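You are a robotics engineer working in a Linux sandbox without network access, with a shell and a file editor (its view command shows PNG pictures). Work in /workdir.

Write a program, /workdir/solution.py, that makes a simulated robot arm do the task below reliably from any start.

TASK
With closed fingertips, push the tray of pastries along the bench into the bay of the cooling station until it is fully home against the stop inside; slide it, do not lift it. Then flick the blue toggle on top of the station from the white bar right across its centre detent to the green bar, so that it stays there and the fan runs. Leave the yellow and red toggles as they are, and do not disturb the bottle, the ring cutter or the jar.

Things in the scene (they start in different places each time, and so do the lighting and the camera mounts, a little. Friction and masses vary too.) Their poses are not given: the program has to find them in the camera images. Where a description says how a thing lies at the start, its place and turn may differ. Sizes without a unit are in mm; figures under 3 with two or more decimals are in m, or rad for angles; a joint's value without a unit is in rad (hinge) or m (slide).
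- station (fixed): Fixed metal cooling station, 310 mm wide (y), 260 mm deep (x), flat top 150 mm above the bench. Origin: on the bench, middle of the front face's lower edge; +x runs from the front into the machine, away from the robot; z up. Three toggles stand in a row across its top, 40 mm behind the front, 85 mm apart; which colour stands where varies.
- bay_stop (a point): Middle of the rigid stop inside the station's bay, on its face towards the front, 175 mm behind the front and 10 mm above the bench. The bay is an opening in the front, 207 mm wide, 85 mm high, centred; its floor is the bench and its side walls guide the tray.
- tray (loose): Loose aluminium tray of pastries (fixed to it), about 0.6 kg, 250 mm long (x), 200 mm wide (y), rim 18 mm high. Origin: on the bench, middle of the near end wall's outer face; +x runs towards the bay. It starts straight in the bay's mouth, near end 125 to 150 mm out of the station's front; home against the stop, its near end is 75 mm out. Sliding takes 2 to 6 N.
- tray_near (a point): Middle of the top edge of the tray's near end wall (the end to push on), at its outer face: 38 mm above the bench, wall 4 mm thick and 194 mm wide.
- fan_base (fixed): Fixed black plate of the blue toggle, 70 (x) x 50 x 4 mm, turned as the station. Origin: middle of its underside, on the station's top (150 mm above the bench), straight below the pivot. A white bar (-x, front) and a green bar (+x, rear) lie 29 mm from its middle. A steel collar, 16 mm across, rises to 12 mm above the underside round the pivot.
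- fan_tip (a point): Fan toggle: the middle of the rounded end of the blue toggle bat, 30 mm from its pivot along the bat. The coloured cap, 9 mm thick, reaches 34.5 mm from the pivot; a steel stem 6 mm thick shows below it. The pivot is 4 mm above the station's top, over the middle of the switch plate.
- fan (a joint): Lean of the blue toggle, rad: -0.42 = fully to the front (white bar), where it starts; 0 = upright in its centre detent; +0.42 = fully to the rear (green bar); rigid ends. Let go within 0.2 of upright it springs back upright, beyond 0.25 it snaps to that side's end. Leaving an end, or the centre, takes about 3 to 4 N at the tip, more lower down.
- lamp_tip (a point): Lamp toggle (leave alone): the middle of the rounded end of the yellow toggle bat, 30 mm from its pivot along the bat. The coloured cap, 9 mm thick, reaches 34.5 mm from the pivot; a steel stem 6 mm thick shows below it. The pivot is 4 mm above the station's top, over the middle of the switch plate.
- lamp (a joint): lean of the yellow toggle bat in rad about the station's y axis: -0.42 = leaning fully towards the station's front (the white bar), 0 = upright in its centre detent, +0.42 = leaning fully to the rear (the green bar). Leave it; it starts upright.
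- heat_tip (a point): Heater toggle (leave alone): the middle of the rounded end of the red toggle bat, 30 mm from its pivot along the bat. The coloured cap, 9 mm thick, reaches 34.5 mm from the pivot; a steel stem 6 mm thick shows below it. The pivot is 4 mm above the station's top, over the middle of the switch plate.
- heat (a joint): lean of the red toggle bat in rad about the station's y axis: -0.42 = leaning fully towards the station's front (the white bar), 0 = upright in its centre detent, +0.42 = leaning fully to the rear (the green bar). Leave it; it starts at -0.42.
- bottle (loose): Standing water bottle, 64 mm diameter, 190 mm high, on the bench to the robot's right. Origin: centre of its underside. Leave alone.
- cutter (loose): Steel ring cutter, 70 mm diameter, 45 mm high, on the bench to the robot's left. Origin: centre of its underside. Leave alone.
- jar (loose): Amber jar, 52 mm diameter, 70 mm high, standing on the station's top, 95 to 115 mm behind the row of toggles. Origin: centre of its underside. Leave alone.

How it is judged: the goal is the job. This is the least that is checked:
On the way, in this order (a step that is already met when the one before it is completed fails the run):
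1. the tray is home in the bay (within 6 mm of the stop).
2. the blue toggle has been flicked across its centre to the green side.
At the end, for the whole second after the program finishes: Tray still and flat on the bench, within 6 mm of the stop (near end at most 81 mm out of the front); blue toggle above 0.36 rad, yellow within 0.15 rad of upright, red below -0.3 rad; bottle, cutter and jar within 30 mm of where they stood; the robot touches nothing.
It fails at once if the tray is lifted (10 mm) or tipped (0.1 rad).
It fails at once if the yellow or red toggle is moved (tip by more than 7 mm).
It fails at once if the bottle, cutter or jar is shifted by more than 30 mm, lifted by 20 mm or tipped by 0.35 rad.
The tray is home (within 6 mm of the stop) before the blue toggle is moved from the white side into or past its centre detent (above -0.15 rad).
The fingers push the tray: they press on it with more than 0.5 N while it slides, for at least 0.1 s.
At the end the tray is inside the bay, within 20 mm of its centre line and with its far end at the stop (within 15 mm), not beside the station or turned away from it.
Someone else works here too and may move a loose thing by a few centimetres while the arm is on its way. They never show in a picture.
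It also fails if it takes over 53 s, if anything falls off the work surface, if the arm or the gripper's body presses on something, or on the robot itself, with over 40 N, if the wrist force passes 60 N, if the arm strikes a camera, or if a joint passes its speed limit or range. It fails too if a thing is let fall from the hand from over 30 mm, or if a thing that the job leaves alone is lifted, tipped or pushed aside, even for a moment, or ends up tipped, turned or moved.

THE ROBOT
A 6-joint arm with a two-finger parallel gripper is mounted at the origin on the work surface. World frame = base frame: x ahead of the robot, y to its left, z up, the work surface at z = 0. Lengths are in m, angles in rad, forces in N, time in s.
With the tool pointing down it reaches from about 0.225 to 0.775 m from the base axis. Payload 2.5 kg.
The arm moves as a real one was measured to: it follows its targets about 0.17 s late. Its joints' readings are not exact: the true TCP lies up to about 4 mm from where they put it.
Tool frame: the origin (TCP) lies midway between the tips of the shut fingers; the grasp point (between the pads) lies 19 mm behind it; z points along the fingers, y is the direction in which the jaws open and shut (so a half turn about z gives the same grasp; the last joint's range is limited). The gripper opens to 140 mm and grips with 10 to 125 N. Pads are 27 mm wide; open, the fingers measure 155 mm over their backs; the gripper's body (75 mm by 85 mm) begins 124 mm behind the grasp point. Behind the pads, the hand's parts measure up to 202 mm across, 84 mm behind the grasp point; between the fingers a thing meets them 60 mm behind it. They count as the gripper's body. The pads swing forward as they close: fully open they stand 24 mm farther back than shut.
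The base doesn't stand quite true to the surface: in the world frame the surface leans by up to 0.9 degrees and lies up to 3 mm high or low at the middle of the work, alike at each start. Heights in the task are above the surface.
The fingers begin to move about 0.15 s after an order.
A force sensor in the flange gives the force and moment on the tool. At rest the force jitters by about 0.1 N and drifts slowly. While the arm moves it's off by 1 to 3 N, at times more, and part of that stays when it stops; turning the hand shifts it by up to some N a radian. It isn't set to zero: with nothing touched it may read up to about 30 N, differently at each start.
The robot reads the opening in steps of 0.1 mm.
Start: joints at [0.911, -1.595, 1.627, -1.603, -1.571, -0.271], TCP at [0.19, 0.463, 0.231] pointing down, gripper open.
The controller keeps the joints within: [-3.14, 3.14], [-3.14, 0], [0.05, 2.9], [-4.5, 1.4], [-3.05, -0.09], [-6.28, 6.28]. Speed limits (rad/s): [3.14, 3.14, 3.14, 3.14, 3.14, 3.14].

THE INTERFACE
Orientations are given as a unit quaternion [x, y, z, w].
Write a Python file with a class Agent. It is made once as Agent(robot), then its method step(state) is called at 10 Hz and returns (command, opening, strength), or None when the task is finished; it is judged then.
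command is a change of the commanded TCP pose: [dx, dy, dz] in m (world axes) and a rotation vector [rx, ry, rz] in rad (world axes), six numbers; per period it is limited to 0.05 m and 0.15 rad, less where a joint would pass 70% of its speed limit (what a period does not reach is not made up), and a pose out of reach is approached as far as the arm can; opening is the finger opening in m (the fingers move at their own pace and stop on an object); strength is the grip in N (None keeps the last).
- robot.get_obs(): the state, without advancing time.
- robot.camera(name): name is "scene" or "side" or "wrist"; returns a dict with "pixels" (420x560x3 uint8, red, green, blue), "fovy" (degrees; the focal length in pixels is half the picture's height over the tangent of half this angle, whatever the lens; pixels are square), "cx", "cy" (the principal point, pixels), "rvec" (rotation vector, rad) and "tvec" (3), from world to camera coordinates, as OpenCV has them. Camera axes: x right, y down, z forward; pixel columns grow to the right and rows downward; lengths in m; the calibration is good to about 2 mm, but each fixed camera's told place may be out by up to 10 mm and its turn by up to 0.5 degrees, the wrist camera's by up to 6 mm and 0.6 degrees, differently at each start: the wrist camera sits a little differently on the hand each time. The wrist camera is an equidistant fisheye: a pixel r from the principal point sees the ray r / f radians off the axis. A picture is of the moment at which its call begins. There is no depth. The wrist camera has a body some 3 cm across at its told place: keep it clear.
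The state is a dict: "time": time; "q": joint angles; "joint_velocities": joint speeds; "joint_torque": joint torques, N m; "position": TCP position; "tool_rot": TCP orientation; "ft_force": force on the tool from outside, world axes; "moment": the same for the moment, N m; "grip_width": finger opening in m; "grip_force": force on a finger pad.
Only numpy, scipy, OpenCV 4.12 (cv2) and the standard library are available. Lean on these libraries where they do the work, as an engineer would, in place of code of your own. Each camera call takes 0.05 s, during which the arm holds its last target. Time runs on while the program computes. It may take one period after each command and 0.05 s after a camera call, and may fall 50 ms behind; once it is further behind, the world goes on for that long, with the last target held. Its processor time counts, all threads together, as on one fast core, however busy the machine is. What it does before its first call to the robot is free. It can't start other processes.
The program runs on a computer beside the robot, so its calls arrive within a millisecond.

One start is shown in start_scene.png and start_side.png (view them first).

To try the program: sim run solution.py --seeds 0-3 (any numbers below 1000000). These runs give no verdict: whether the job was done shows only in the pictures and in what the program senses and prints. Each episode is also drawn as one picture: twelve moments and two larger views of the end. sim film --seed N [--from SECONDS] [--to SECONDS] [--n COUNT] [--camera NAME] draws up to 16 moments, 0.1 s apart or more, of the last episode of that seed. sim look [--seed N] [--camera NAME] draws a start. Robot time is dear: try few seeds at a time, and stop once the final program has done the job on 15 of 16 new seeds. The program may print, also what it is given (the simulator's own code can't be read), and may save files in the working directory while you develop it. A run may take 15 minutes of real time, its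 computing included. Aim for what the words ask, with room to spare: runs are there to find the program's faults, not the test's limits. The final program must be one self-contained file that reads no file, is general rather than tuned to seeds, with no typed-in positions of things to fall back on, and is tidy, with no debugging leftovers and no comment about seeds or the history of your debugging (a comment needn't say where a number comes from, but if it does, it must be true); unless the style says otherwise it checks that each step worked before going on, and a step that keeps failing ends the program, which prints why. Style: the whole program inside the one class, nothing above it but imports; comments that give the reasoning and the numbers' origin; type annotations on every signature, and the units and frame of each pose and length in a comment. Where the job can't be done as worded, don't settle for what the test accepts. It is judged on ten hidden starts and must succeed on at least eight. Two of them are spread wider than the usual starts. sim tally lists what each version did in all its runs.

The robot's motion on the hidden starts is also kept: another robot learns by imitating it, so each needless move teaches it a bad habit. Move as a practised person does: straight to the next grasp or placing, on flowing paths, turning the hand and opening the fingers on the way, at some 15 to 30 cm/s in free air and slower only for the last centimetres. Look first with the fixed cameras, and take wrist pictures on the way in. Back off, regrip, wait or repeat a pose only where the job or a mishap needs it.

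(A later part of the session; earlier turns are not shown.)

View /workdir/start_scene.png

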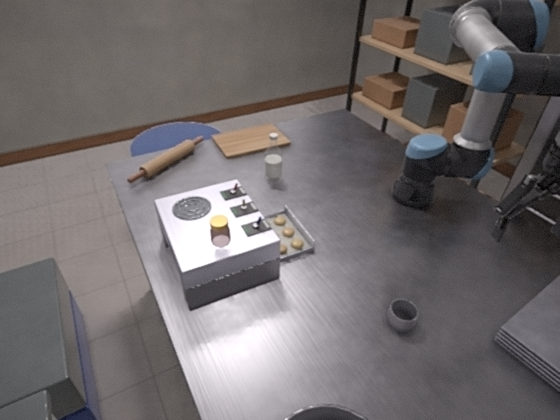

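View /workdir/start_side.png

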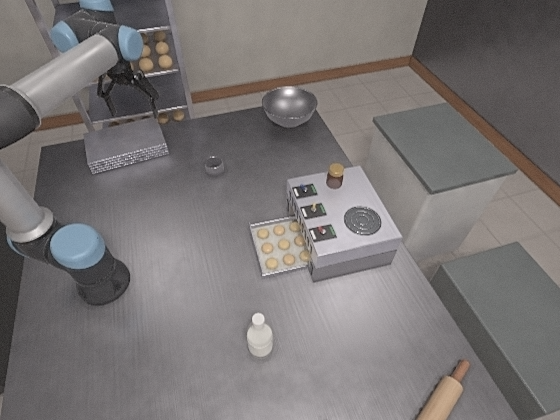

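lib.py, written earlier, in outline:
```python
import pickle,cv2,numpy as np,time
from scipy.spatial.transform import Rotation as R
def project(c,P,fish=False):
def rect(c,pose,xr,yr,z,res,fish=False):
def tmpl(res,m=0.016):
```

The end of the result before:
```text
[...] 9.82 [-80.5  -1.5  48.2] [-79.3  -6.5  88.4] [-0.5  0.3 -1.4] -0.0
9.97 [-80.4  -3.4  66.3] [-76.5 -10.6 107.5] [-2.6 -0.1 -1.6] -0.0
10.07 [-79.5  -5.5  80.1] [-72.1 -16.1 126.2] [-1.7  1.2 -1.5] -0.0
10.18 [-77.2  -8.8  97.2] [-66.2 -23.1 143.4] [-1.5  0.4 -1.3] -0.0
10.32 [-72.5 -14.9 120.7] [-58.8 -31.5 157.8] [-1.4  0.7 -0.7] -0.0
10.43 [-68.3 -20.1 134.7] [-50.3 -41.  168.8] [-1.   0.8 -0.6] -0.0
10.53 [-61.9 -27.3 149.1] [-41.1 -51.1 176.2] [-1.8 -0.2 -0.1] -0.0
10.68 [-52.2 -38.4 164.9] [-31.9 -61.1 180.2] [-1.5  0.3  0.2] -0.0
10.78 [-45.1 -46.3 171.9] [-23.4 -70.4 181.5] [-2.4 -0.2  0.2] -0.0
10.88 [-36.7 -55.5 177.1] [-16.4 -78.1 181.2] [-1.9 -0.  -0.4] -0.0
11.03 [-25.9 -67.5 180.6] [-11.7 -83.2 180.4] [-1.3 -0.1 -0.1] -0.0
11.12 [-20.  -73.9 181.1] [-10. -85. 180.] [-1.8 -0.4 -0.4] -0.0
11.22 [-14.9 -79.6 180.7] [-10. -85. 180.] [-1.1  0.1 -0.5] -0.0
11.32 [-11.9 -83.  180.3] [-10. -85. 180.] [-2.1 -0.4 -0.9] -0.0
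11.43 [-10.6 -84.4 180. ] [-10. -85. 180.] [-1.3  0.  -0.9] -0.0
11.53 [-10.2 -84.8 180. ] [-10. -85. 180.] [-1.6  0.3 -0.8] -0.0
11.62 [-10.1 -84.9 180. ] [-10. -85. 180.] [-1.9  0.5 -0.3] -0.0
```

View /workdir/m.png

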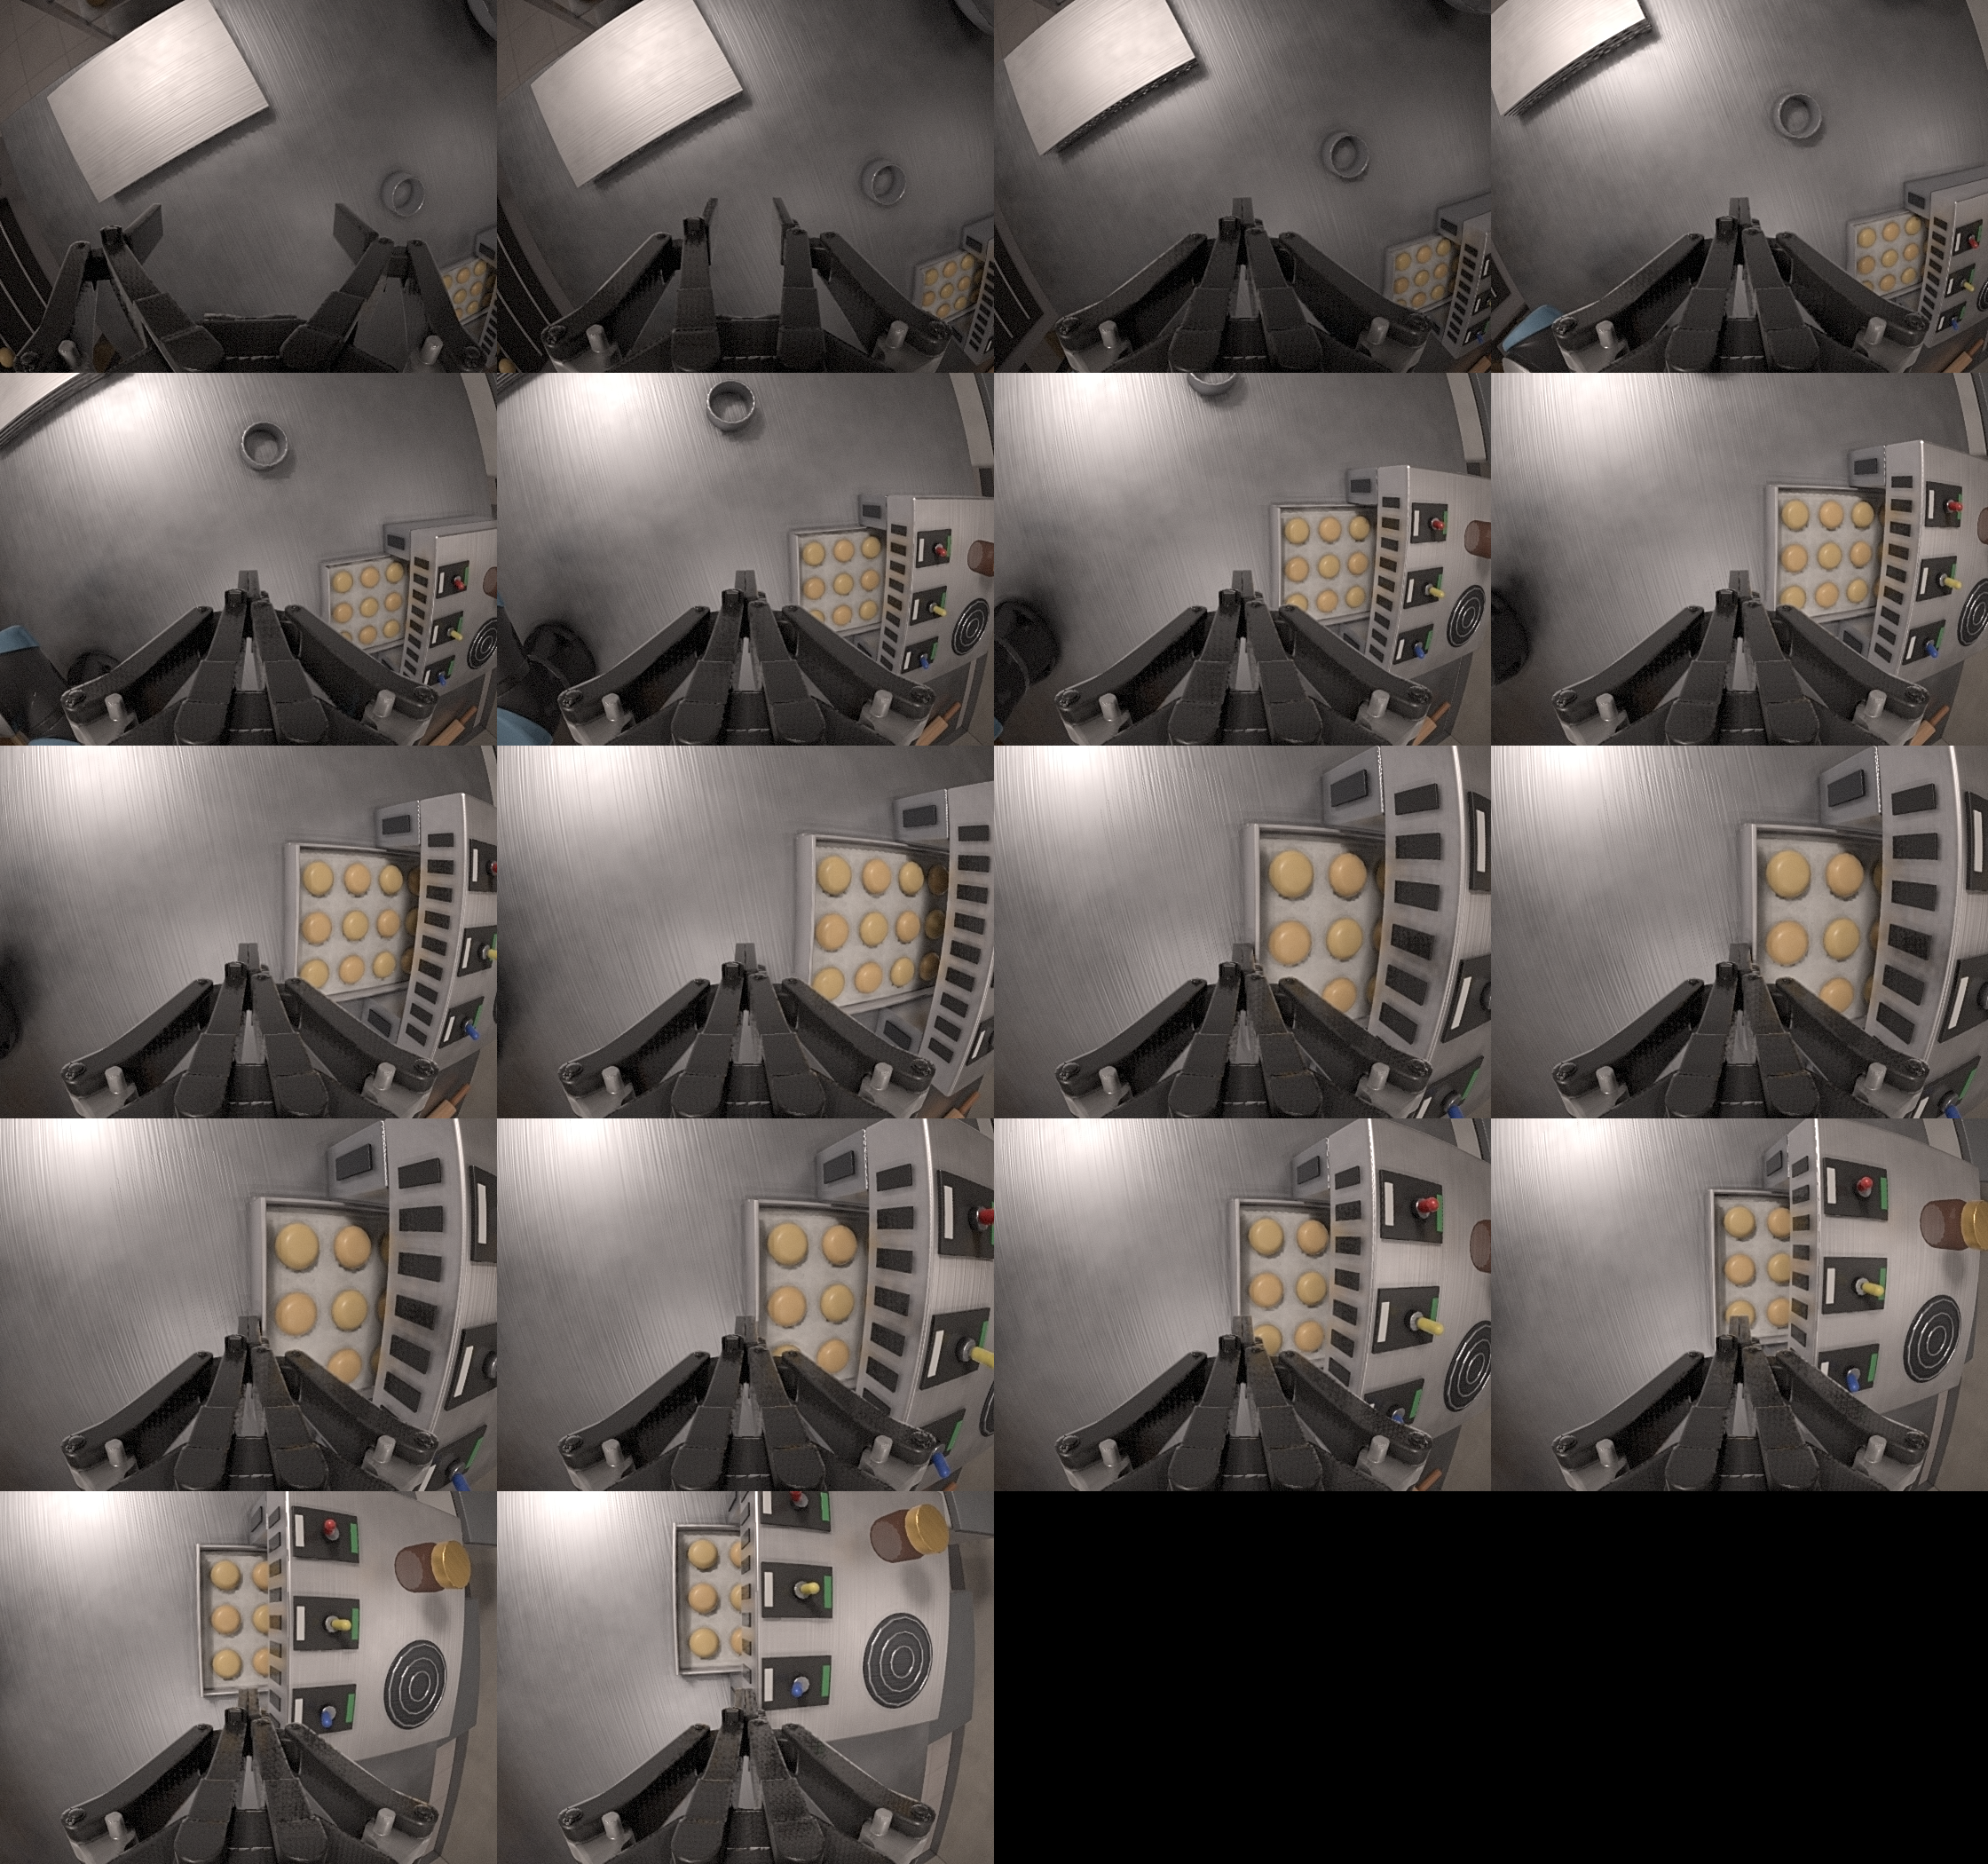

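```bash
cd /workdir; cat > v4.py <<'E'
from lib import *
log,pics,pose=pickle.load(open('data/ex.pkl','rb'))
w=[p[2] for p in pics if p[0]=='wrist'][1:]
o=[rect(w[i],pose,(-.06,.06),(-.14,.14),.154,.0004,True) for i in (5,7,15,16,17)]
o2=[rect(w[i],pose,(-.2,-.08),(-.14,.14),z,.0004,True) for i,z in ((7,.012),(9,.012),(10,.012),(10,.038),(15,.012))]
cv2.imwrite('m.png',np.vstack([np.hstack(o),np.hstack(o2)])[...,::-1])
cv2.imwrite('m2.png',np.hstack([cv2.resize(w[i]['pixels'][150:330,200:400,::-1],None,fx=4,fy=4,interpolation=cv2.INTER_CUBIC) for i in (7,10)]))
E
python v4.py
```

View /workdir/m.png

View /workdir/m2.png

View /workdir/pics/film_21_0.png

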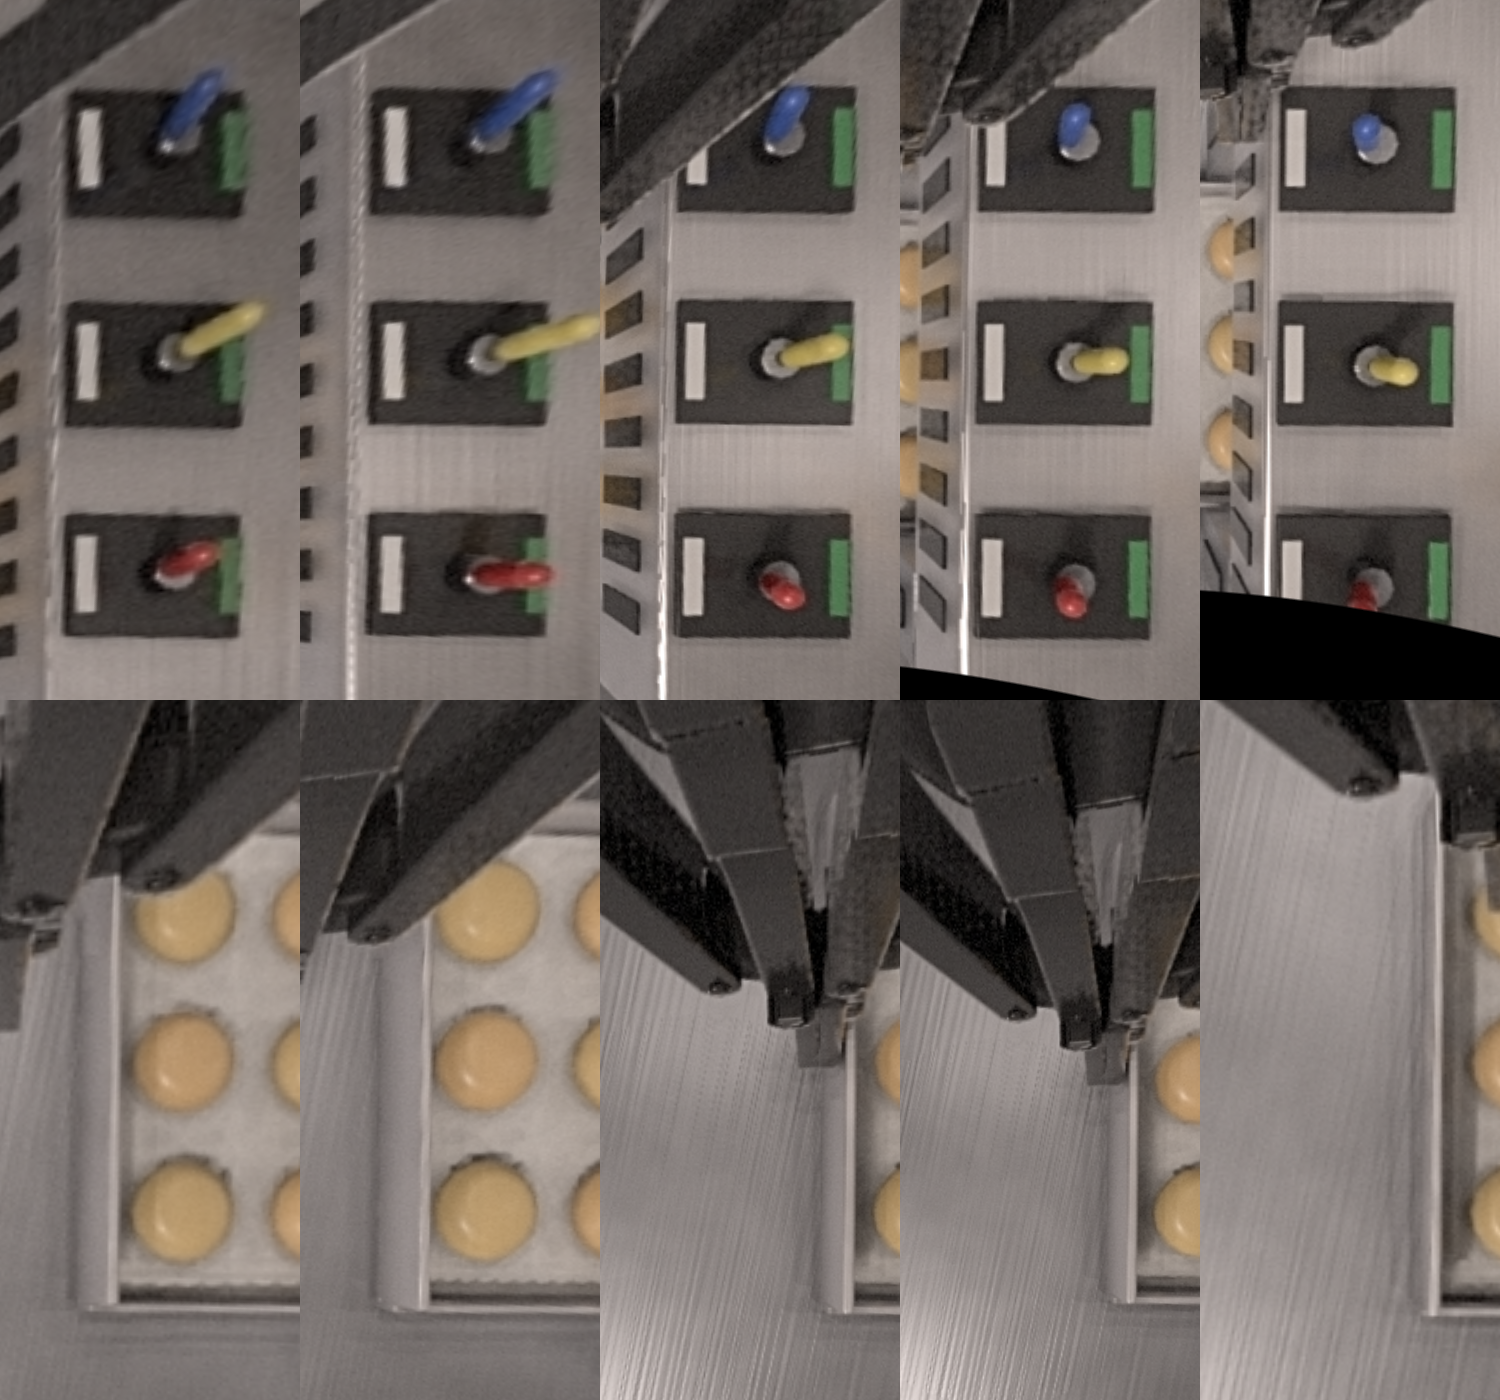

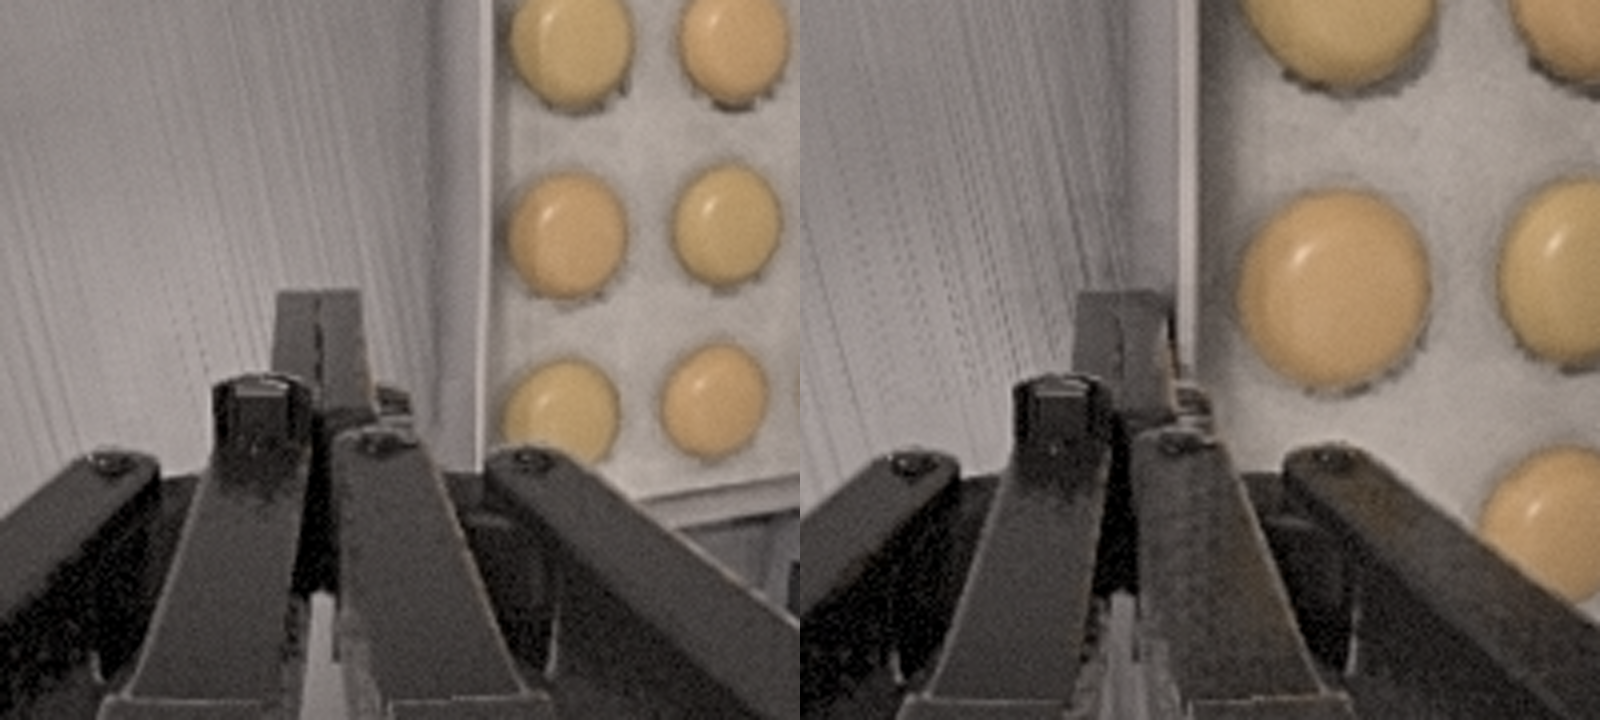

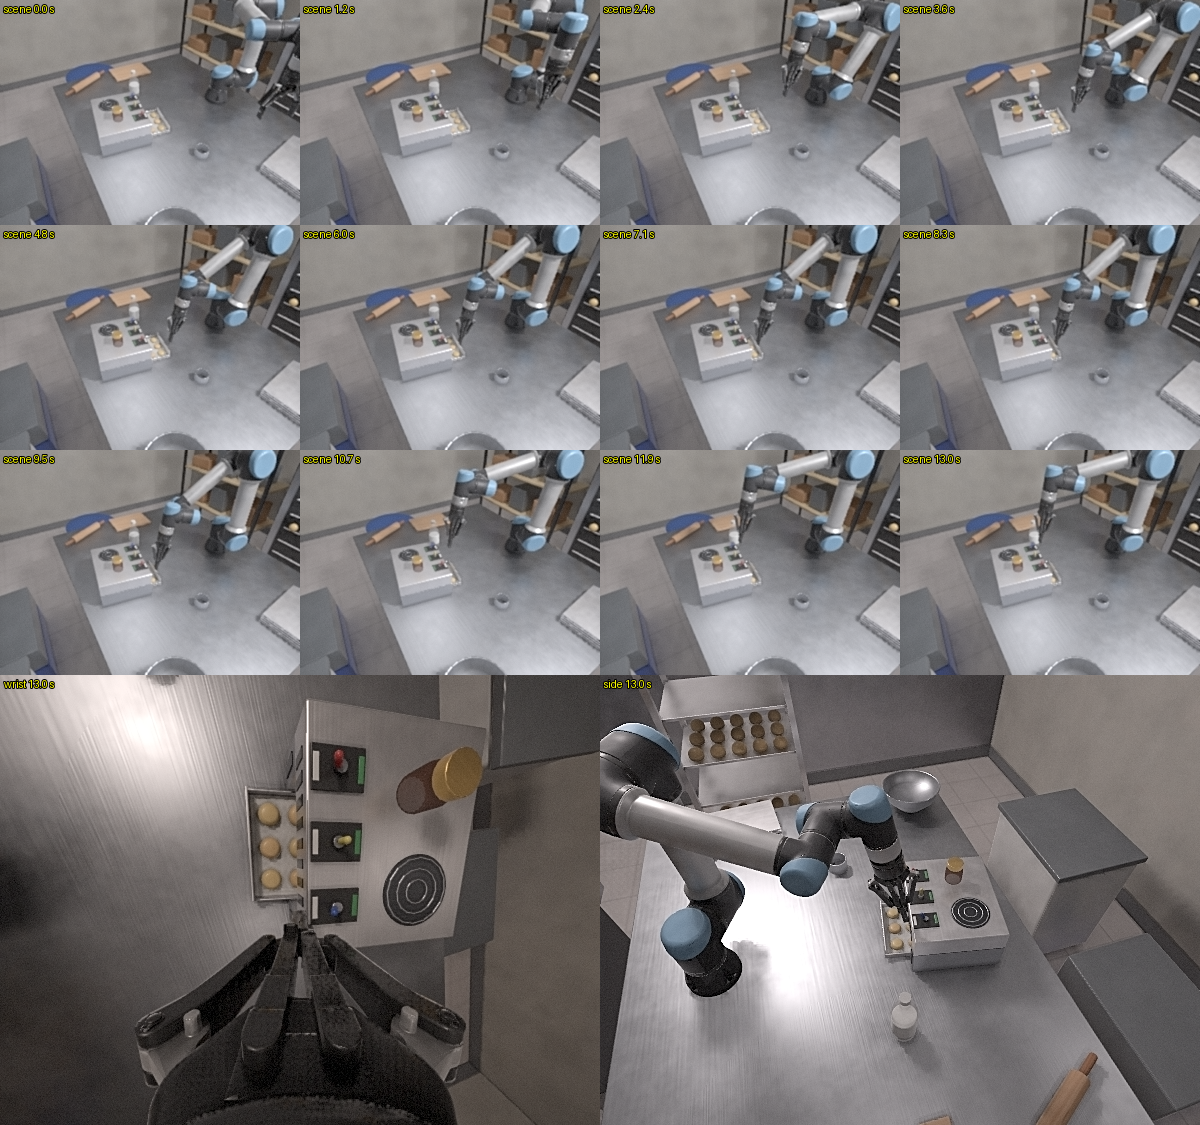

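```bash
cd /workdir; cat > solution.py <<'E'
from collections.abc import Callable, Iterator
from typing import Any

import cv2
import numpy as np
from scipy.interpolate import BPoly
from scipy.spatial.transform import Rotation


class Agent:
    """Pushes the tray home, then flicks the blue toggle to the green bar.

    The fixed cameras find the station roughly, wrist pictures taken on the way
    refine it, and the two rigid ends (bay stop, toggle end) are found by touch.
    The job is a generator that yields one command per control period.

    Units are m, rad, s and N throughout. There are two frames:
      world:   the robot's base frame.
      station: origin on the bench under the middle of the front face, x into
               the machine, y to the left, z up. It is taken as level: the bench
               leans by under a degree, which the margins below allow for.
    """

    # Geometry from the task description (m, station frame; leans in rad).
    TOP_Z = 0.150
    PLATE_Z = 0.154  # the plates' upper face, which is also the pivots' height
    PIVOT_X = 0.040
    SLOTS_Y = (-0.085, 0.0, 0.085)
    END_LEAN = 0.42
    HOME_X = -0.075  # the tray's near end when it is against the stop
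    HOME_TOLERANCE = 0.006

    # Geometry measured in wrist pictures (m).
    TIP_HALF = 0.0075  # TCP to the back of the leading pad, fingers shut
    PASTRY_AREA = np.pi * 0.020 ** 2  # m^2, seen from above
    PASTRY_Z = 0.012  # above the bench
    PASTRY_SETBACK = 0.038  # tray's near end to the centres of the first row
    # Outline of the shut hand in the wrist picture (pixels), with a margin for the mount.
    HAND_OUTLINE = np.array([[255, 208], [305, 208], [360, 250], [515, 350], [515, 420],
                             [45, 420], [45, 350], [200, 250]], np.int32)

    # The jaws lie along the push, so the flat 27 mm back of a pad meets both the tray
    # and the toggle. Leaning the fingers 12 degrees forward keeps the knuckles off the
    # station and brings the plates into the wrist picture. (Tool to station frame.)
    HAND_TURN = (Rotation.from_euler("y", -12, degrees=True)
                 * Rotation.from_matrix([[0, 1, 0], [1, 0, 0], [0, 0, -1]]))
    GRIP = 20.0  # N, holds the fingers shut

    # TCP heights (m, station frame).
    PUSH_Z = 0.020  # halfway up the tray's 38 mm wall
    FLICK_Z = TOP_Z + 0.023  # between the collar (12 mm) and the leaning cap's end (31 mm)
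    CLEAR_Z = TOP_Z + 0.060  # above the toggles (38.5 mm)

    PERIOD = 0.1  # s
    AIR_SPEED = 0.28  # m/s
    ACCELERATION = 0.5  # m/s^2
    # The stop is stiff (measured: some 10 N/mm) and the arm answers 0.17 s late,
    # so a rigid end has to be met at under a centimetre a second.
    CREEP_SPEED = 0.008  # m/s
    END_FORCE = 6.0  # N of extra resistance that mark a rigid end: twice the sensor's error
    BUMP_FORCE = 18.0  # N, well above sliding (6 N) or a detent plus the sensor's error
    ATTEMPTS = 3  # at some 12 s each, these fit into the time limit

    def __init__(self, robot: Any) -> None:
        self.robot = robot
        self.state: dict[str, Any] = {}
        self.job = self._job()
        self.pattern = self._plate_pattern()

        self.target = np.zeros(3)  # commanded TCP position (m, world)
        self.target_turn = Rotation.identity()  # commanded orientation (tool to world)
        self.speed = 0.0  # m/s along the current path
        self.resistance: list[float] = []  # N against the station's +x, one per period

        self.origin = np.zeros(3)  # the station's origin as the cameras see it (m, world)
        self.heading = Rotation.identity()  # station to world
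        self.wrist_fixes = 0  # wrist pictures in which the plates were found
        self.tray_x = 0.0  # the tray's near end (m, station)
        self.blueness = np.zeros(3)  # best evidence so far for each of SLOTS_Y
        self.stop_touch: np.ndarray | None = None  # TCP with the tray home (m, world)
        self.tray_home = False
        self.fan_on = False

    def step(self, state: dict[str, Any]) -> tuple[np.ndarray, float, float] | None:
        """Returns the next TCP change (m and rad, world) with the fingers shut."""
        self.state = state
        self.resistance.append(-self.heading.inv().apply(state["ft_force"])[0])
        command = next(self.job, None)
        return None if command is None else (command, 0.0, self.GRIP)

    # ------------------------------------------------------------------ the job

    def _job(self) -> Iterator[np.ndarray]:
        """Does whichever steps are still open; a step that fails raises RuntimeError."""
        self.target = np.array(self.state["position"])
        self.target_turn = Rotation.from_quat(self.state["tool_rot"])
        if not any(self._survey() for _ in range(self.ATTEMPTS)):
            print("Giving up: the fixed cameras do not show the station and the tray.")
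            return
        for _ in range(self.ATTEMPTS):
            try:
                if not self.tray_home:
                    yield from self._push_tray()
                if not self.fan_on:
                    yield from self._flick_toggle()
                yield from self._withdraw()
                self._check_result()
            except RuntimeError as mishap:
                print(f"Step failed: {mishap}.")
                yield from self._withdraw()
            else:
                print("Done: the tray is home and the blue toggle is at the green bar.")
                return
        print(f"Giving up after {self.ATTEMPTS} attempts, for the reasons above.")

    def _push_tray(self) -> Iterator[np.ndarray]:
        """Swoops down in front of the tray and slides it along the bay's centre line."""
        def swoop() -> list[tuple[float, float, float]]:
            # Stays high while the plates come into view, comes down about 35 mm short
            # of the tray, and levels out into the push 15 mm short of it.
            touch_x = self.tray_x - self.TIP_HALF
            return [(touch_x - 0.05, 0.05, 0.26), (touch_x - 0.04, 0.0, 0.20),
                    (touch_x - 0.05, 0.0, self.PUSH_Z), (touch_x - 0.015, 0.0, self.PUSH_Z)]

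        self.stop_touch = None
        yield from self._glide(swoop, self.AIR_SPEED, 0.06, look=True)
        if not self.wrist_fixes:
            raise RuntimeError("the wrist camera did not find the switch plates")

        # The wrist camera places the stop to about 9 mm (6 mm mount, 0.6 degrees at
        # 0.3 m), so the creep covers a little more than that on either side.
        home_x, doubt = self.HOME_X - self.TIP_HALF, 0.011
        yield from self._glide(lambda: [(home_x - doubt, 0.0, self.PUSH_Z)],
                               0.08, self.CREEP_SPEED)
        yield from self._creep_to_end(home_x + doubt, "the tray's stop")
        self.stop_touch = np.array(self.state["position"])
        self.tray_home = True
        yield self._ease_off()

    def _flick_toggle(self) -> Iterator[np.ndarray]:
        """Rises in front of the station and pushes the blue bat over to its rear end."""
        slot_y = self._blue_slot()
        start_x, _, start_z = self._to_station(self.target)

        def pivot_x() -> float:
            # TCP x (m, station) with the pad's back over the pivot. Touching the stop
            # measured this better than the camera can.
            return self._to_station(self.stop_touch)[0] - self.HOME_X + self.PIVOT_X

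        def rise() -> list[tuple[float, float, float]]:
            # Leaves the tray backwards, clears the station's front edge, and ends level,
            # 15 mm short of the leaning cap (whose face is 17 mm before the pivot).
            back_x = min(start_x - 0.015, -0.05)
            return [(back_x, 0.0 if start_z < self.TOP_Z else slot_y, start_z + 0.03),
                    (back_x, slot_y, self.FLICK_Z + 0.04),
                    (-0.05, slot_y, self.FLICK_Z), (pivot_x() - 0.032, slot_y, self.FLICK_Z)]

        yield from self._glide(rise, self.AIR_SPEED, 0.05, look=True)
        self._check_tray()

        # With the pad's edge 20 mm above the pivot, the bat snaps over (0.25 rad) when
        # the edge is 0.5 mm past the pivot and stands at its end when it is 4 mm past.
        yield from self._glide(lambda: [(pivot_x() - 0.002, slot_y, self.FLICK_Z)],
                               0.05, self.CREEP_SPEED)
        yield from self._creep_to_end(pivot_x() + 0.012, "the toggle's rear end")
        yield self._ease_off()

    def _withdraw(self) -> Iterator[np.ndarray]:
        """Takes the hand back and up, clear of everything, and lets it come to rest."""
        x, y, _ = self._to_station(self.state["position"])
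        z = self._to_station(self.target)[2]
        yield from self._glide(lambda: [(x - 0.015, y, z), (x - 0.03, y, self.CLEAR_Z)],
                               self.AIR_SPEED, 0.0, guard=False)
        for _ in range(2):  # the arm's lag
            yield self._command(self.target)

    def _check_tray(self) -> None:
        """Confirms from the latest wrist picture that the tray is still at the stop."""
        short = self.HOME_X - self.tray_x  # m
        if short > self.HOME_TOLERANCE:
            self.tray_home = False
            raise RuntimeError(f"the tray stands {short * 1000:.0f} mm short of the stop")

    def _check_result(self) -> None:
        """Confirms in a fresh wrist picture that the bat stayed over and the tray home."""
        picture = self._look()
        leans = (-self.END_LEAN, 0.0, self.END_LEAN)
        front, upright, rear = (self._cap_blueness(picture, self._blue_slot(), lean)
                                for lean in leans)
        self.fan_on = rear > max(front, upright, 0.1)
        if not self.fan_on:
            raise RuntimeError("the blue toggle is not at the green bar")
        self._check_tray()

    # ------------------------------------------------------------------- motion

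    def _command(self, target: np.ndarray, turn: Rotation | None = None) -> np.ndarray:
        """Returns the change that puts the commanded TCP at target (m, world) and turn."""
        turn = self.target_turn if turn is None else turn
        change = np.r_[target - self.target, (turn * self.target_turn.inv()).as_rotvec()]
        self.target, self.target_turn = target, turn
        return change

    def _glide(self, route: Callable[[], list[tuple[float, float, float]]], top_speed: float,
               end_speed: float, look: bool = False, guard: bool = True) -> Iterator[np.ndarray]:
        """Follows a Bezier curve from the present target, turning the hand on the way.

        route gives the remaining control points (m, station). It is read anew each
        period, so that the curve bends to what the wrist pictures show. Speeds in m/s.
        """
        start, start_turn = self.target, self.target_turn
        free_force = np.array(self.state["ft_force"])
        knots = np.linspace(0.0, 1.0, 200)
        points = np.vstack([start, self._to_world(np.array(route()))])
        progress, periods = 0.0, 0
        while progress < 1.0:
            if guard and np.linalg.norm(self.state["ft_force"] - free_force) > self.BUMP_FORCE:
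                yield self._ease_off()
                raise RuntimeError("the hand met something unexpected")
            # A picture holds the arm for 0.05 s; one every third period keeps the flow.
            if look and periods % 3 == 0 and self._worth_looking():
                self._look()
            periods += 1

            # Corrections are blended in, so that they do not jerk the arm.
            points[1:] += 0.5 * (self._to_world(np.array(route())) - points[1:])
            curve = BPoly(points[:, None, :], [0.0, 1.0])
            arc = np.r_[0.0, np.cumsum(np.linalg.norm(np.diff(curve(knots), axis=0), axis=1))]
            covered = np.interp(progress, knots, arc)
            gain = self.ACCELERATION * self.PERIOD
            braking = np.sqrt(end_speed ** 2 + self.ACCELERATION * (arc[-1] - covered))
            self.speed = min(self.speed + gain, top_speed, braking)
            covered += self.speed * self.PERIOD
            progress = np.interp(covered, arc, knots)

            # The turn is complete after 60% of the way, eased at both ends.
            share = np.sin(np.pi / 2 * min(1.0, covered / (0.6 * arc[-1]))) ** 2
            swing = (self.heading * self.HAND_TURN * start_turn.inv()).as_rotvec()
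            yield self._command(curve(progress), Rotation.from_rotvec(share * swing) * start_turn)
        self.speed = end_speed

    def _creep_to_end(self, limit_x: float, name: str) -> Iterator[np.ndarray]:
        """Creeps along the station's x until the force rises; limit_x (m, station) bounds it."""
        advance = self.heading.apply([self.CREEP_SPEED * self.PERIOD, 0.0, 0.0])
        # The recent median holds both the sensor's offset and the sliding friction.
        while self.resistance[-1] - np.median(self.resistance[-7:]) < self.END_FORCE:
            if self._to_station(self.state["position"])[0] > limit_x:
                raise RuntimeError(f"the fingers did not feel {name}")
            yield self._command(self.target + advance)

    def _ease_off(self) -> np.ndarray:
        """Cancels the target's lead over the arm and backs it 2 mm out of the contact."""
        self.speed = 0.0
        lead = self.target - self.state["position"]
        return self._command(self.target - lead * min(1.0, 0.045 / (np.linalg.norm(lead) + 1e-9))
                             - self.heading.apply([0.002, 0.0, 0.0]))

    def _to_world(self, points: np.ndarray) -> np.ndarray:
        """Station frame to world (m)."""
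        return points @ self.heading.as_matrix().T + self.origin

    def _to_station(self, points: np.ndarray) -> np.ndarray:
        """World to station frame (m)."""
        return (points - self.origin) @ self.heading.as_matrix()

    # --------------------------------------------------------------- perception

    def _picture(self, name: str) -> dict[str, Any]:
        """Takes a picture and adds its camera matrix and a mask of the usable pixels."""
        picture = dict(self.robot.camera(name), fisheye=name == "wrist")
        height, width = picture["pixels"].shape[:2]
        focal = height / 2 / np.tan(np.radians(picture["fovy"]) / 2)
        picture["matrix"] = np.array([[focal, 0, picture["cx"]],
                                      [0, focal, picture["cy"]], [0, 0, 1]])
        picture["usable"] = np.full((height, width), 255, np.uint8)
        if name == "wrist":
            cv2.fillPoly(picture["usable"], [self.HAND_OUTLINE], 0)
        return picture

    @staticmethod
    def _sample(picture: dict[str, Any], points: np.ndarray) -> tuple[np.ndarray, np.ndarray]:
        """Returns the colours at a grid of points (m, world) and which of them are in view."""
        project = cv2.fisheye.projectPoints if picture["fisheye"] else cv2.projectPoints
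        pixels, _ = project(points.reshape(-1, 1, 3), picture["rvec"], picture["tvec"],
                            picture["matrix"], np.zeros(4))
        pixels = pixels.reshape(*points.shape[:2], 2).astype(np.float32)
        colours = cv2.remap(picture["pixels"], pixels, None, cv2.INTER_LINEAR)
        seen = cv2.remap(picture["usable"], pixels, None, cv2.INTER_NEAREST) > 0
        return colours.astype(np.float32), seen

    @staticmethod
    def _grid(corner: tuple[float, float, float], size: tuple[float, float],
              cell: float) -> np.ndarray:
        """Level grid of points (m, in the corner's frame); columns along x, rows along y."""
        rows, columns = np.mgrid[:round(size[1] / cell), :round(size[0] / cell)]
        return np.dstack([columns, rows, np.zeros_like(rows)]) * cell + np.array(corner)

    @staticmethod
    def _shade(colours: np.ndarray, seen: np.ndarray) -> np.ndarray:
        """Log brightness, which keeps the plates' contrast alike in shadow and in glare."""
        shade = np.log(cv2.cvtColor(colours, cv2.COLOR_RGB2GRAY) + 10)
        shade[~seen] = shade[seen].mean()
        return shade

    def _plate_pattern(self) -> np.ndarray:
        """The row of plates from above in 1 mm cells, centred on the middle pivot."""
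        x, y, _ = np.moveaxis(self._grid((-0.0395, -0.1295, 0.0), (0.08, 0.26), 0.001), 2, 0)
        y = np.abs(y[..., None] - self.SLOTS_Y).min(axis=2)
        pattern = np.ones(x.shape, np.float32)
        pattern[(np.abs(x) < 0.035) & (y < 0.025)] = 0.0
        # The bars measure about 8 by 31 mm in wrist pictures.
        pattern[(np.abs(x + 0.029) < 0.004) & (y < 0.015)] = 1.0
        pattern[(np.abs(x - 0.029) < 0.004) & (y < 0.015)] = 0.45
        pattern[np.hypot(x, y) < 0.008] = 0.6
        return pattern

    def _place_station(self, pivot: np.ndarray, yaw: float) -> None:
        """Sets the station frame from its middle pivot (m, world) and its yaw (rad)."""
        self.heading = Rotation.from_euler("z", yaw)
        self.origin = pivot - self.heading.apply([self.PIVOT_X, 0.0, self.PLATE_Z])

    def _survey(self) -> bool:
        """Finds the station and the tray with the fixed cameras."""
        side, scene = self._picture("side"), self._picture("scene")
        finds = np.array([self._search_plates(side), self._search_plates(scene)])
        # True matches have scored above 0.7 and clutter about 0.5 at most. The two views
        # err by a centimetre each, so they are averaged when they show the same thing.
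        best = finds[finds[:, 0].argmax()]
        if best[0] < 0.58:
            return False
        agreeing = np.linalg.norm(finds[:, 1:3] - best[1:3], axis=1) < 0.05
        _, x, y, yaw = finds[agreeing].mean(axis=0)
        self._place_station(np.array([x, y, self.PLATE_Z]), yaw)
        return self._find_tray(side)  # the station hides most of it from the scene camera

    def _search_plates(self, picture: dict[str, Any]) -> tuple[float, float, float, float]:
        """Searches the arm's reach; returns score, middle pivot x, y (m, world), yaw (rad)."""
        cell, corner = 0.004, (0.2, -0.5, self.PLATE_Z)
        view = self._shade(*self._sample(picture, self._grid(corner, (0.76, 1.0), cell)))
        pattern = cv2.resize(self.pattern, None, fx=0.25, fy=0.25, interpolation=cv2.INTER_AREA)
        middle = (np.array(pattern.shape[::-1]) - 1) / 2
        size = view.shape[::-1]
        finds = []
        for yaw in np.arange(-0.9, 0.9, 0.04):
            turn = cv2.getRotationMatrix2D((size[0] / 2, size[1] / 2), np.degrees(yaw), 1.0)
            turned = cv2.warpAffine(view, turn, size, borderMode=cv2.BORDER_REPLICATE)
            _, score, _, at = cv2.minMaxLoc(
                cv2.matchTemplate(turned, pattern, cv2.TM_CCOEFF_NORMED))
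            x, y = cv2.invertAffineTransform(turn) @ np.r_[at + middle, 1.0] * cell + corner[:2]
            finds.append((score, x, y, yaw))
        return max(finds)

    def _worth_looking(self) -> bool:
        """Whether the hand is near enough for a wrist picture to show the work."""
        x, y, _ = self._to_station(self.state["position"])
        return bool(x > self.tray_x - 0.15 and abs(y) < 0.16)

    def _look(self) -> dict[str, Any]:
        """Takes a wrist picture and updates the station, the colours and the tray from it."""
        picture = self._picture("wrist")
        if self._refine_station(picture):
            self.wrist_fixes += 1
            self.blueness = np.maximum(self.blueness, [
                self._cap_blueness(picture, y, -self.END_LEAN) for y in self.SLOTS_Y])
        self._find_tray(picture)
        return picture

    def _refine_station(self, picture: dict[str, Any]) -> bool:
        """Aligns the plate pattern with a wrist picture, if that shows enough of it."""
        # The pattern's area, with 25 cells around it for the fixed cameras' error.
        cell, rim = 0.001, 25
        corner = np.array([self.PIVOT_X - 0.0645, -0.1545, self.PLATE_Z])
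        colours, seen = self._sample(
            picture, self._to_world(self._grid(tuple(corner), (0.13, 0.31), cell)))
        if seen[rim:-rim, rim:-rim].mean() < 0.75:
            return False
        view = self._shade(colours, seen)
        at = cv2.minMaxLoc(cv2.matchTemplate(view, self.pattern, cv2.TM_CCOEFF_NORMED))[3]
        try:
            score, warp = cv2.findTransformECC(
                self.pattern, view, np.float32([[1, 0, at[0]], [0, 1, at[1]]]), cv2.MOTION_AFFINE,
                (cv2.TERM_CRITERIA_COUNT | cv2.TERM_CRITERIA_EPS, 15, 1e-4),
                seen.astype(np.uint8), 5)
        except cv2.error:  # no convergence
            return False

        # The row's direction gives the yaw. If it looks too large by some factor,
        # it is nearer to the camera by that factor, which gives the height.
        row = warp[:, 1]
        scale = np.linalg.norm(row)
        if score < 0.7 or abs(scale - 1) > 0.06:
            return False
        middle = warp @ np.r_[(np.array(self.pattern.shape[::-1]) - 1) / 2, 1.0]
        apparent = self._to_world(corner + np.r_[middle, 0.0] * cell)
        eye = -Rotation.from_rotvec(picture["rvec"]).inv().apply(picture["tvec"])
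        self._place_station(eye + (apparent - eye) / scale,
                            self.heading.as_rotvec()[2] + np.arctan2(-row[0], row[1]))
        return True

    def _find_tray(self, picture: dict[str, Any]) -> bool:
        """Locates the tray's near end from its first row of pastries, the only orange there."""
        cell, corner = 0.002, (-0.26, -0.11, self.PASTRY_Z)
        colours, seen = self._sample(picture,
                                     self._to_world(self._grid(corner, (0.27, 0.22), cell)))
        red, _, blue = cv2.split(cv2.GaussianBlur(colours, (3, 3), 0))
        warmth = (red - blue) / (red + blue + 10)
        if not seen.any():
            return False
        # The median is bare metal, so subtracting it removes the light's own tint.
        orange = (seen & (warmth - np.median(warmth[seen]) > 0.12)).astype(np.uint8)
        orange = cv2.morphologyEx(orange, cv2.MORPH_OPEN, np.ones((5, 5), np.uint8))
        _, _, stats, centres = cv2.connectedComponentsWithStats(orange)
        share = stats[1:, cv2.CC_STAT_AREA] * cell ** 2 / self.PASTRY_AREA
        xs = centres[1:, 0] * cell + corner[0]
        # Partly hidden pastries tell which row is the first; only whole ones measure it.
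        first_row = xs < xs[share > 0.3].min(initial=np.inf) + 0.02
        whole = first_row & (share > 0.7) & (share < 1.5)
        if not whole.any():
            return False
        self.tray_x = float(np.median(xs[whole])) - self.PASTRY_SETBACK
        return True

    def _cap_blueness(self, picture: dict[str, Any], slot_y: float, lean: float) -> float:
        """How blue the picture is where a cap at slot_y (m, station) and lean (rad) would be."""
        along = np.linspace(0.024, 0.032, 5)[:, None] * [np.sin(lean), 0.0, np.cos(lean)]
        cap = along + [self.PIVOT_X, slot_y, self.PLATE_Z]
        colours, seen = self._sample(picture, self._to_world(cap)[None])
        red, _, blue = colours[0].T
        return float(np.mean(seen[0] * (blue - red) / (blue + red + 10)))

    def _blue_slot(self) -> float:
        """The blue toggle's y (m, station); refuses to guess between toggles."""
        _, second, best = np.sort(self.blueness)
        if best - second < 0.1:
            raise RuntimeError("no toggle is clearly the blue one")
        return self.SLOTS_Y[int(self.blueness.argmax())]
E
cat > wrap.txt <<'E'

import pickle, time
_Base = Agent
class Agent(_Base):
    def __init__(s, r):
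        super().__init__(r); s.log=[]; s.pics=[]; s.ev=[]
    def _picture(s,n):
        p=super()._picture(n); s.pics.append((n,s.state['time'],p,s.origin.copy(),s.heading.as_rotvec()[2])); return p
    def _look(s):
        t=time.process_time(); k=s.wrist_fixes; p=super()._look()
        print('look t=%.2f'%s.state['time'],'tcp',np.round(s._to_station(s.state['position'])*1e3),'fix',s.wrist_fixes-k,'org',np.round(s.origin*1e3,1),'yaw %.3f tray %.1f'%(s.heading.as_rotvec()[2],s.tray_x*1e3),np.round(s.blueness,2),'cpu %.3f'%(time.process_time()-t))
        return p
    def _survey(s):
        r=super()._survey(); print('survey',np.round(s.origin*1e3,1),'yaw %.3f tray %.1f'%(s.heading.as_rotvec()[2],s.tray_x*1e3)); return r
    def _ease_off(s):
        l=s._to_station(s.state['position']); print('ease t=%.2f'%s.state['time'],np.round(l*1e3,1), 'stop err %.1f'%(l[0]*1e3+82.5) if l[2]<.1 else 'past pivot %.1f'%((l[0]-s._to_station(s.stop_touch)[0]-.115)*1e3))
        return super()._ease_off()
    def _check_result(s):
        try: super()._check_result()
        finally: print('leans',[round(s._cap_blueness(s.pics[-1][2],s._blue_slot(),l),2) for l in (-.42,0,.42)])
    def step(s,st):
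        c=super().step(st); s.log.append((st,s.target.copy()))
        if c is None: pickle.dump((s.log,s.pics,s.origin,s.heading.as_rotvec()[2]),open('/workdir/data/run_%.0f.pkl'%(time.time()*1000),'wb'))
        return c
E
cat > tr.py <<'E'
import sys,glob
from lib import *
np.set_printoptions(suppress=True)
f=sorted(glob.glob('data/run_*'))[int(sys.argv[1])]
log,pics,o,yaw=pickle.load(open(f,'rb'));Z=R.from_euler('z',yaw).inv()
t0=float(sys.argv[2]) if len(sys.argv)>2 else 0
for (a,_),(st,p) in zip(log,log[1:]):
    if st['time']>t0: print('%.2f'%st['time'],np.round(Z.apply(st['position']-o)*1e3,1),np.round(Z.apply(p-o)*1e3,1),'v %.0f'%(np.linalg.norm(st['position']-a['position'])/(st['time']-a['time'])*1e3),np.round(Z.apply(st['ft_force']-log[0][0]['ft_force']),1))
E
cat > off.py <<'E'
from lib import *
from solution import Agent
class Rb:
    def camera(s,n): return s.d[n]
for i in range(20):
    r=Rb(); r.d=pickle.load(open(f'data/s{i}.pkl','rb')); a=Agent(r); t=time.process_time()
    print(i,a._survey(),np.round(a.origin,3),round(a.tray_x,3),round(time.process_time()-t,3),[round(a._search_plates(a._picture(n))[0],2) for n in ('side','scene')])
log,pics,pose=pickle.load(open('data/ex.pkl','rb'))
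r=Rb(); r.d={p[0]:p[2] for p in pics[:2]}; a=Agent(r); a._survey()
for n,st,c in pics[3:]:
    if n!='wrist': continue
    r.d['wrist']=c; t=time.process_time(); a._look(); print(np.round(a._to_station(st['position']),3),a.wrist_fixes,np.round(a.origin,4),a.heading.as_rotvec()[2].round(3),round(a.tray_x,4),a.blueness.round(2),round(time.process_time()-t,3))
E
python off.py
```

```text
0 True [ 0.572 -0.019  0.   ] -0.128 0.1 [0.86, 0.83]
1 True [0.554 0.144 0.   ] -0.148 0.094 [0.81, 0.82]
2 True [0.599 0.033 0.   ] -0.129 0.086 [0.84, 0.8]
3 False [0.587 0.048 0.   ] 0.0 0.085 [0.74, 0.73]
4 False [0.597 0.147 0.   ] 0.0 0.086 [0.84, 0.87]
5 True [ 0.612 -0.034  0.   ] -0.133 0.083 [0.9, 0.79]
6 True [0.568 0.075 0.   ] -0.125 0.086 [0.86, 0.86]
7 True [ 0.564 -0.022  0.   ] -0.14 0.086 [0.87, 0.79]
8 True [0.587 0.007 0.   ] -0.133 0.085 [0.86, 0.77]
9 False [ 0.554 -0.051  0.   ] 0.0 0.085 [0.88, 0.8]
10 False [ 0.589 -0.023  0.   ] 0.0 0.087 [0.88, 0.82]
11 False [0.581 0.097 0.   ] 0.0 0.086 [0.81, 0.83]
12 False [0.54  0.171 0.   ] 0.0 0.086 [0.84, 0.84]
13 False [0.599 0.028 0.   ] 0.0 0.088 [0.87, 0.83]
14 True [0.571 0.023 0.   ] -0.137 0.087 [0.85, 0.72]
15 False [0.576 0.043 0.   ] 0.0 0.087 [0.82, 0.78]
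16 True [0.579 0.036 0.   ] -0.135 0.085 [0.81, 0.74]
17 True [ 0.575 -0.078  0.   ] -0.149 0.088 [0.88, 0.79]
18 True [ 0.565 -0.016  0.   ] -0.126 0.088 [0.88, 0.72]
19 True [0.586 0.064 0.   ] -0.136 0.086 [0.87, 0.82]
[-0.461  0.403  0.231] 0 [ 0.5725 -0.019   0.    ] -0.18 -0.0775 [0. 0. 0.] 0.008
[-0.435  0.375  0.234] 0 [ 0.5725 -0.019   0.    ] -0.18 -0.0775 [0. 0. 0.] 0.007
[-0.384  0.316  0.239] 0 [ 0.5725 -0.019   0.    ] -0.18 -0.1306 [0. 0. 0.] 0.007
[-0.326  0.233  0.244] 1 [ 0.5739 -0.0135 -0.0025] -0.19 -0.1297 [0.24 0.   0.  ] 0.016
[-0.275  0.161  0.242] 2 [ 0.5771 -0.0158 -0.0045] -0.189 -0.1314 [0.24 0.   0.  ] 0.022
[-0.235  0.097  0.226] 3 [ 0.5771 -0.0151 -0.0031] -0.189 -0.1306 [0.24 0.   0.  ] 0.013
[-0.211  0.05   0.195] 4 [ 0.5774 -0.0149 -0.0019] -0.186 -0.1303 [0.3 0.  0. ] 0.013
[-0.2    0.02   0.152] 5 [ 0.5778 -0.0149 -0.0012] -0.186 -0.1305 [0.3 0.  0. ] 0.012
[-0.197  0.003  0.101] 6 [ 5.784e-01 -1.450e-02 -1.000e-04] -0.195 -0.1311 [0.3 0.  0. ] 0.018
[-0.196 -0.003  0.055] 6 [ 5.784e-01 -1.450e-02 -1.000e-04] -0.195 -0.1307 [0.3 0.  0. ] 0.007
[-0.082 -0.004  0.02 ] 6 [ 5.784e-01 -1.450e-02 -1.000e-04] -0.195 -0.0748 [0.3 0.  0. ] 0.007
[-0.082 -0.004  0.02 ] 6 [ 5.784e-01 -1.450e-02 -1.000e-04] -0.195 -0.0748 [0.3 0.  0. ] 0.007
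[-0.084 -0.004  0.024] 6 [ 5.784e-01 -1.450e-02 -1.000e-04] -0.195 -0.075 [0.3 0.  0. ] 0.007
[-0.087 -0.006  0.048] 6 [ 5.784e-01 -1.450e-02 -1.000e-04] -0.195 -0.0738 [0.3 0.  0. ] 0.007
[-0.083 -0.012  0.096] 7 [ 0.5777 -0.0147  0.0008] -0.19 -0.075 [0.3 0.  0. ] 0.013
[-0.068 -0.031  0.149] 8 [ 5.776e-01 -1.450e-02  5.000e-04] -0.191 -0.0755 [0.3 0.  0. ] 0.015
[-0.042 -0.06   0.175] 9 [ 0.5768 -0.0142  0.0021] -0.192 -0.0748 [0.3 0.  0. ] 0.015
[-0.017 -0.089  0.179] 10 [ 0.5778 -0.0146  0.0007] -0.19 -0.0755 [0.3 0.  0. ] 0.013
```

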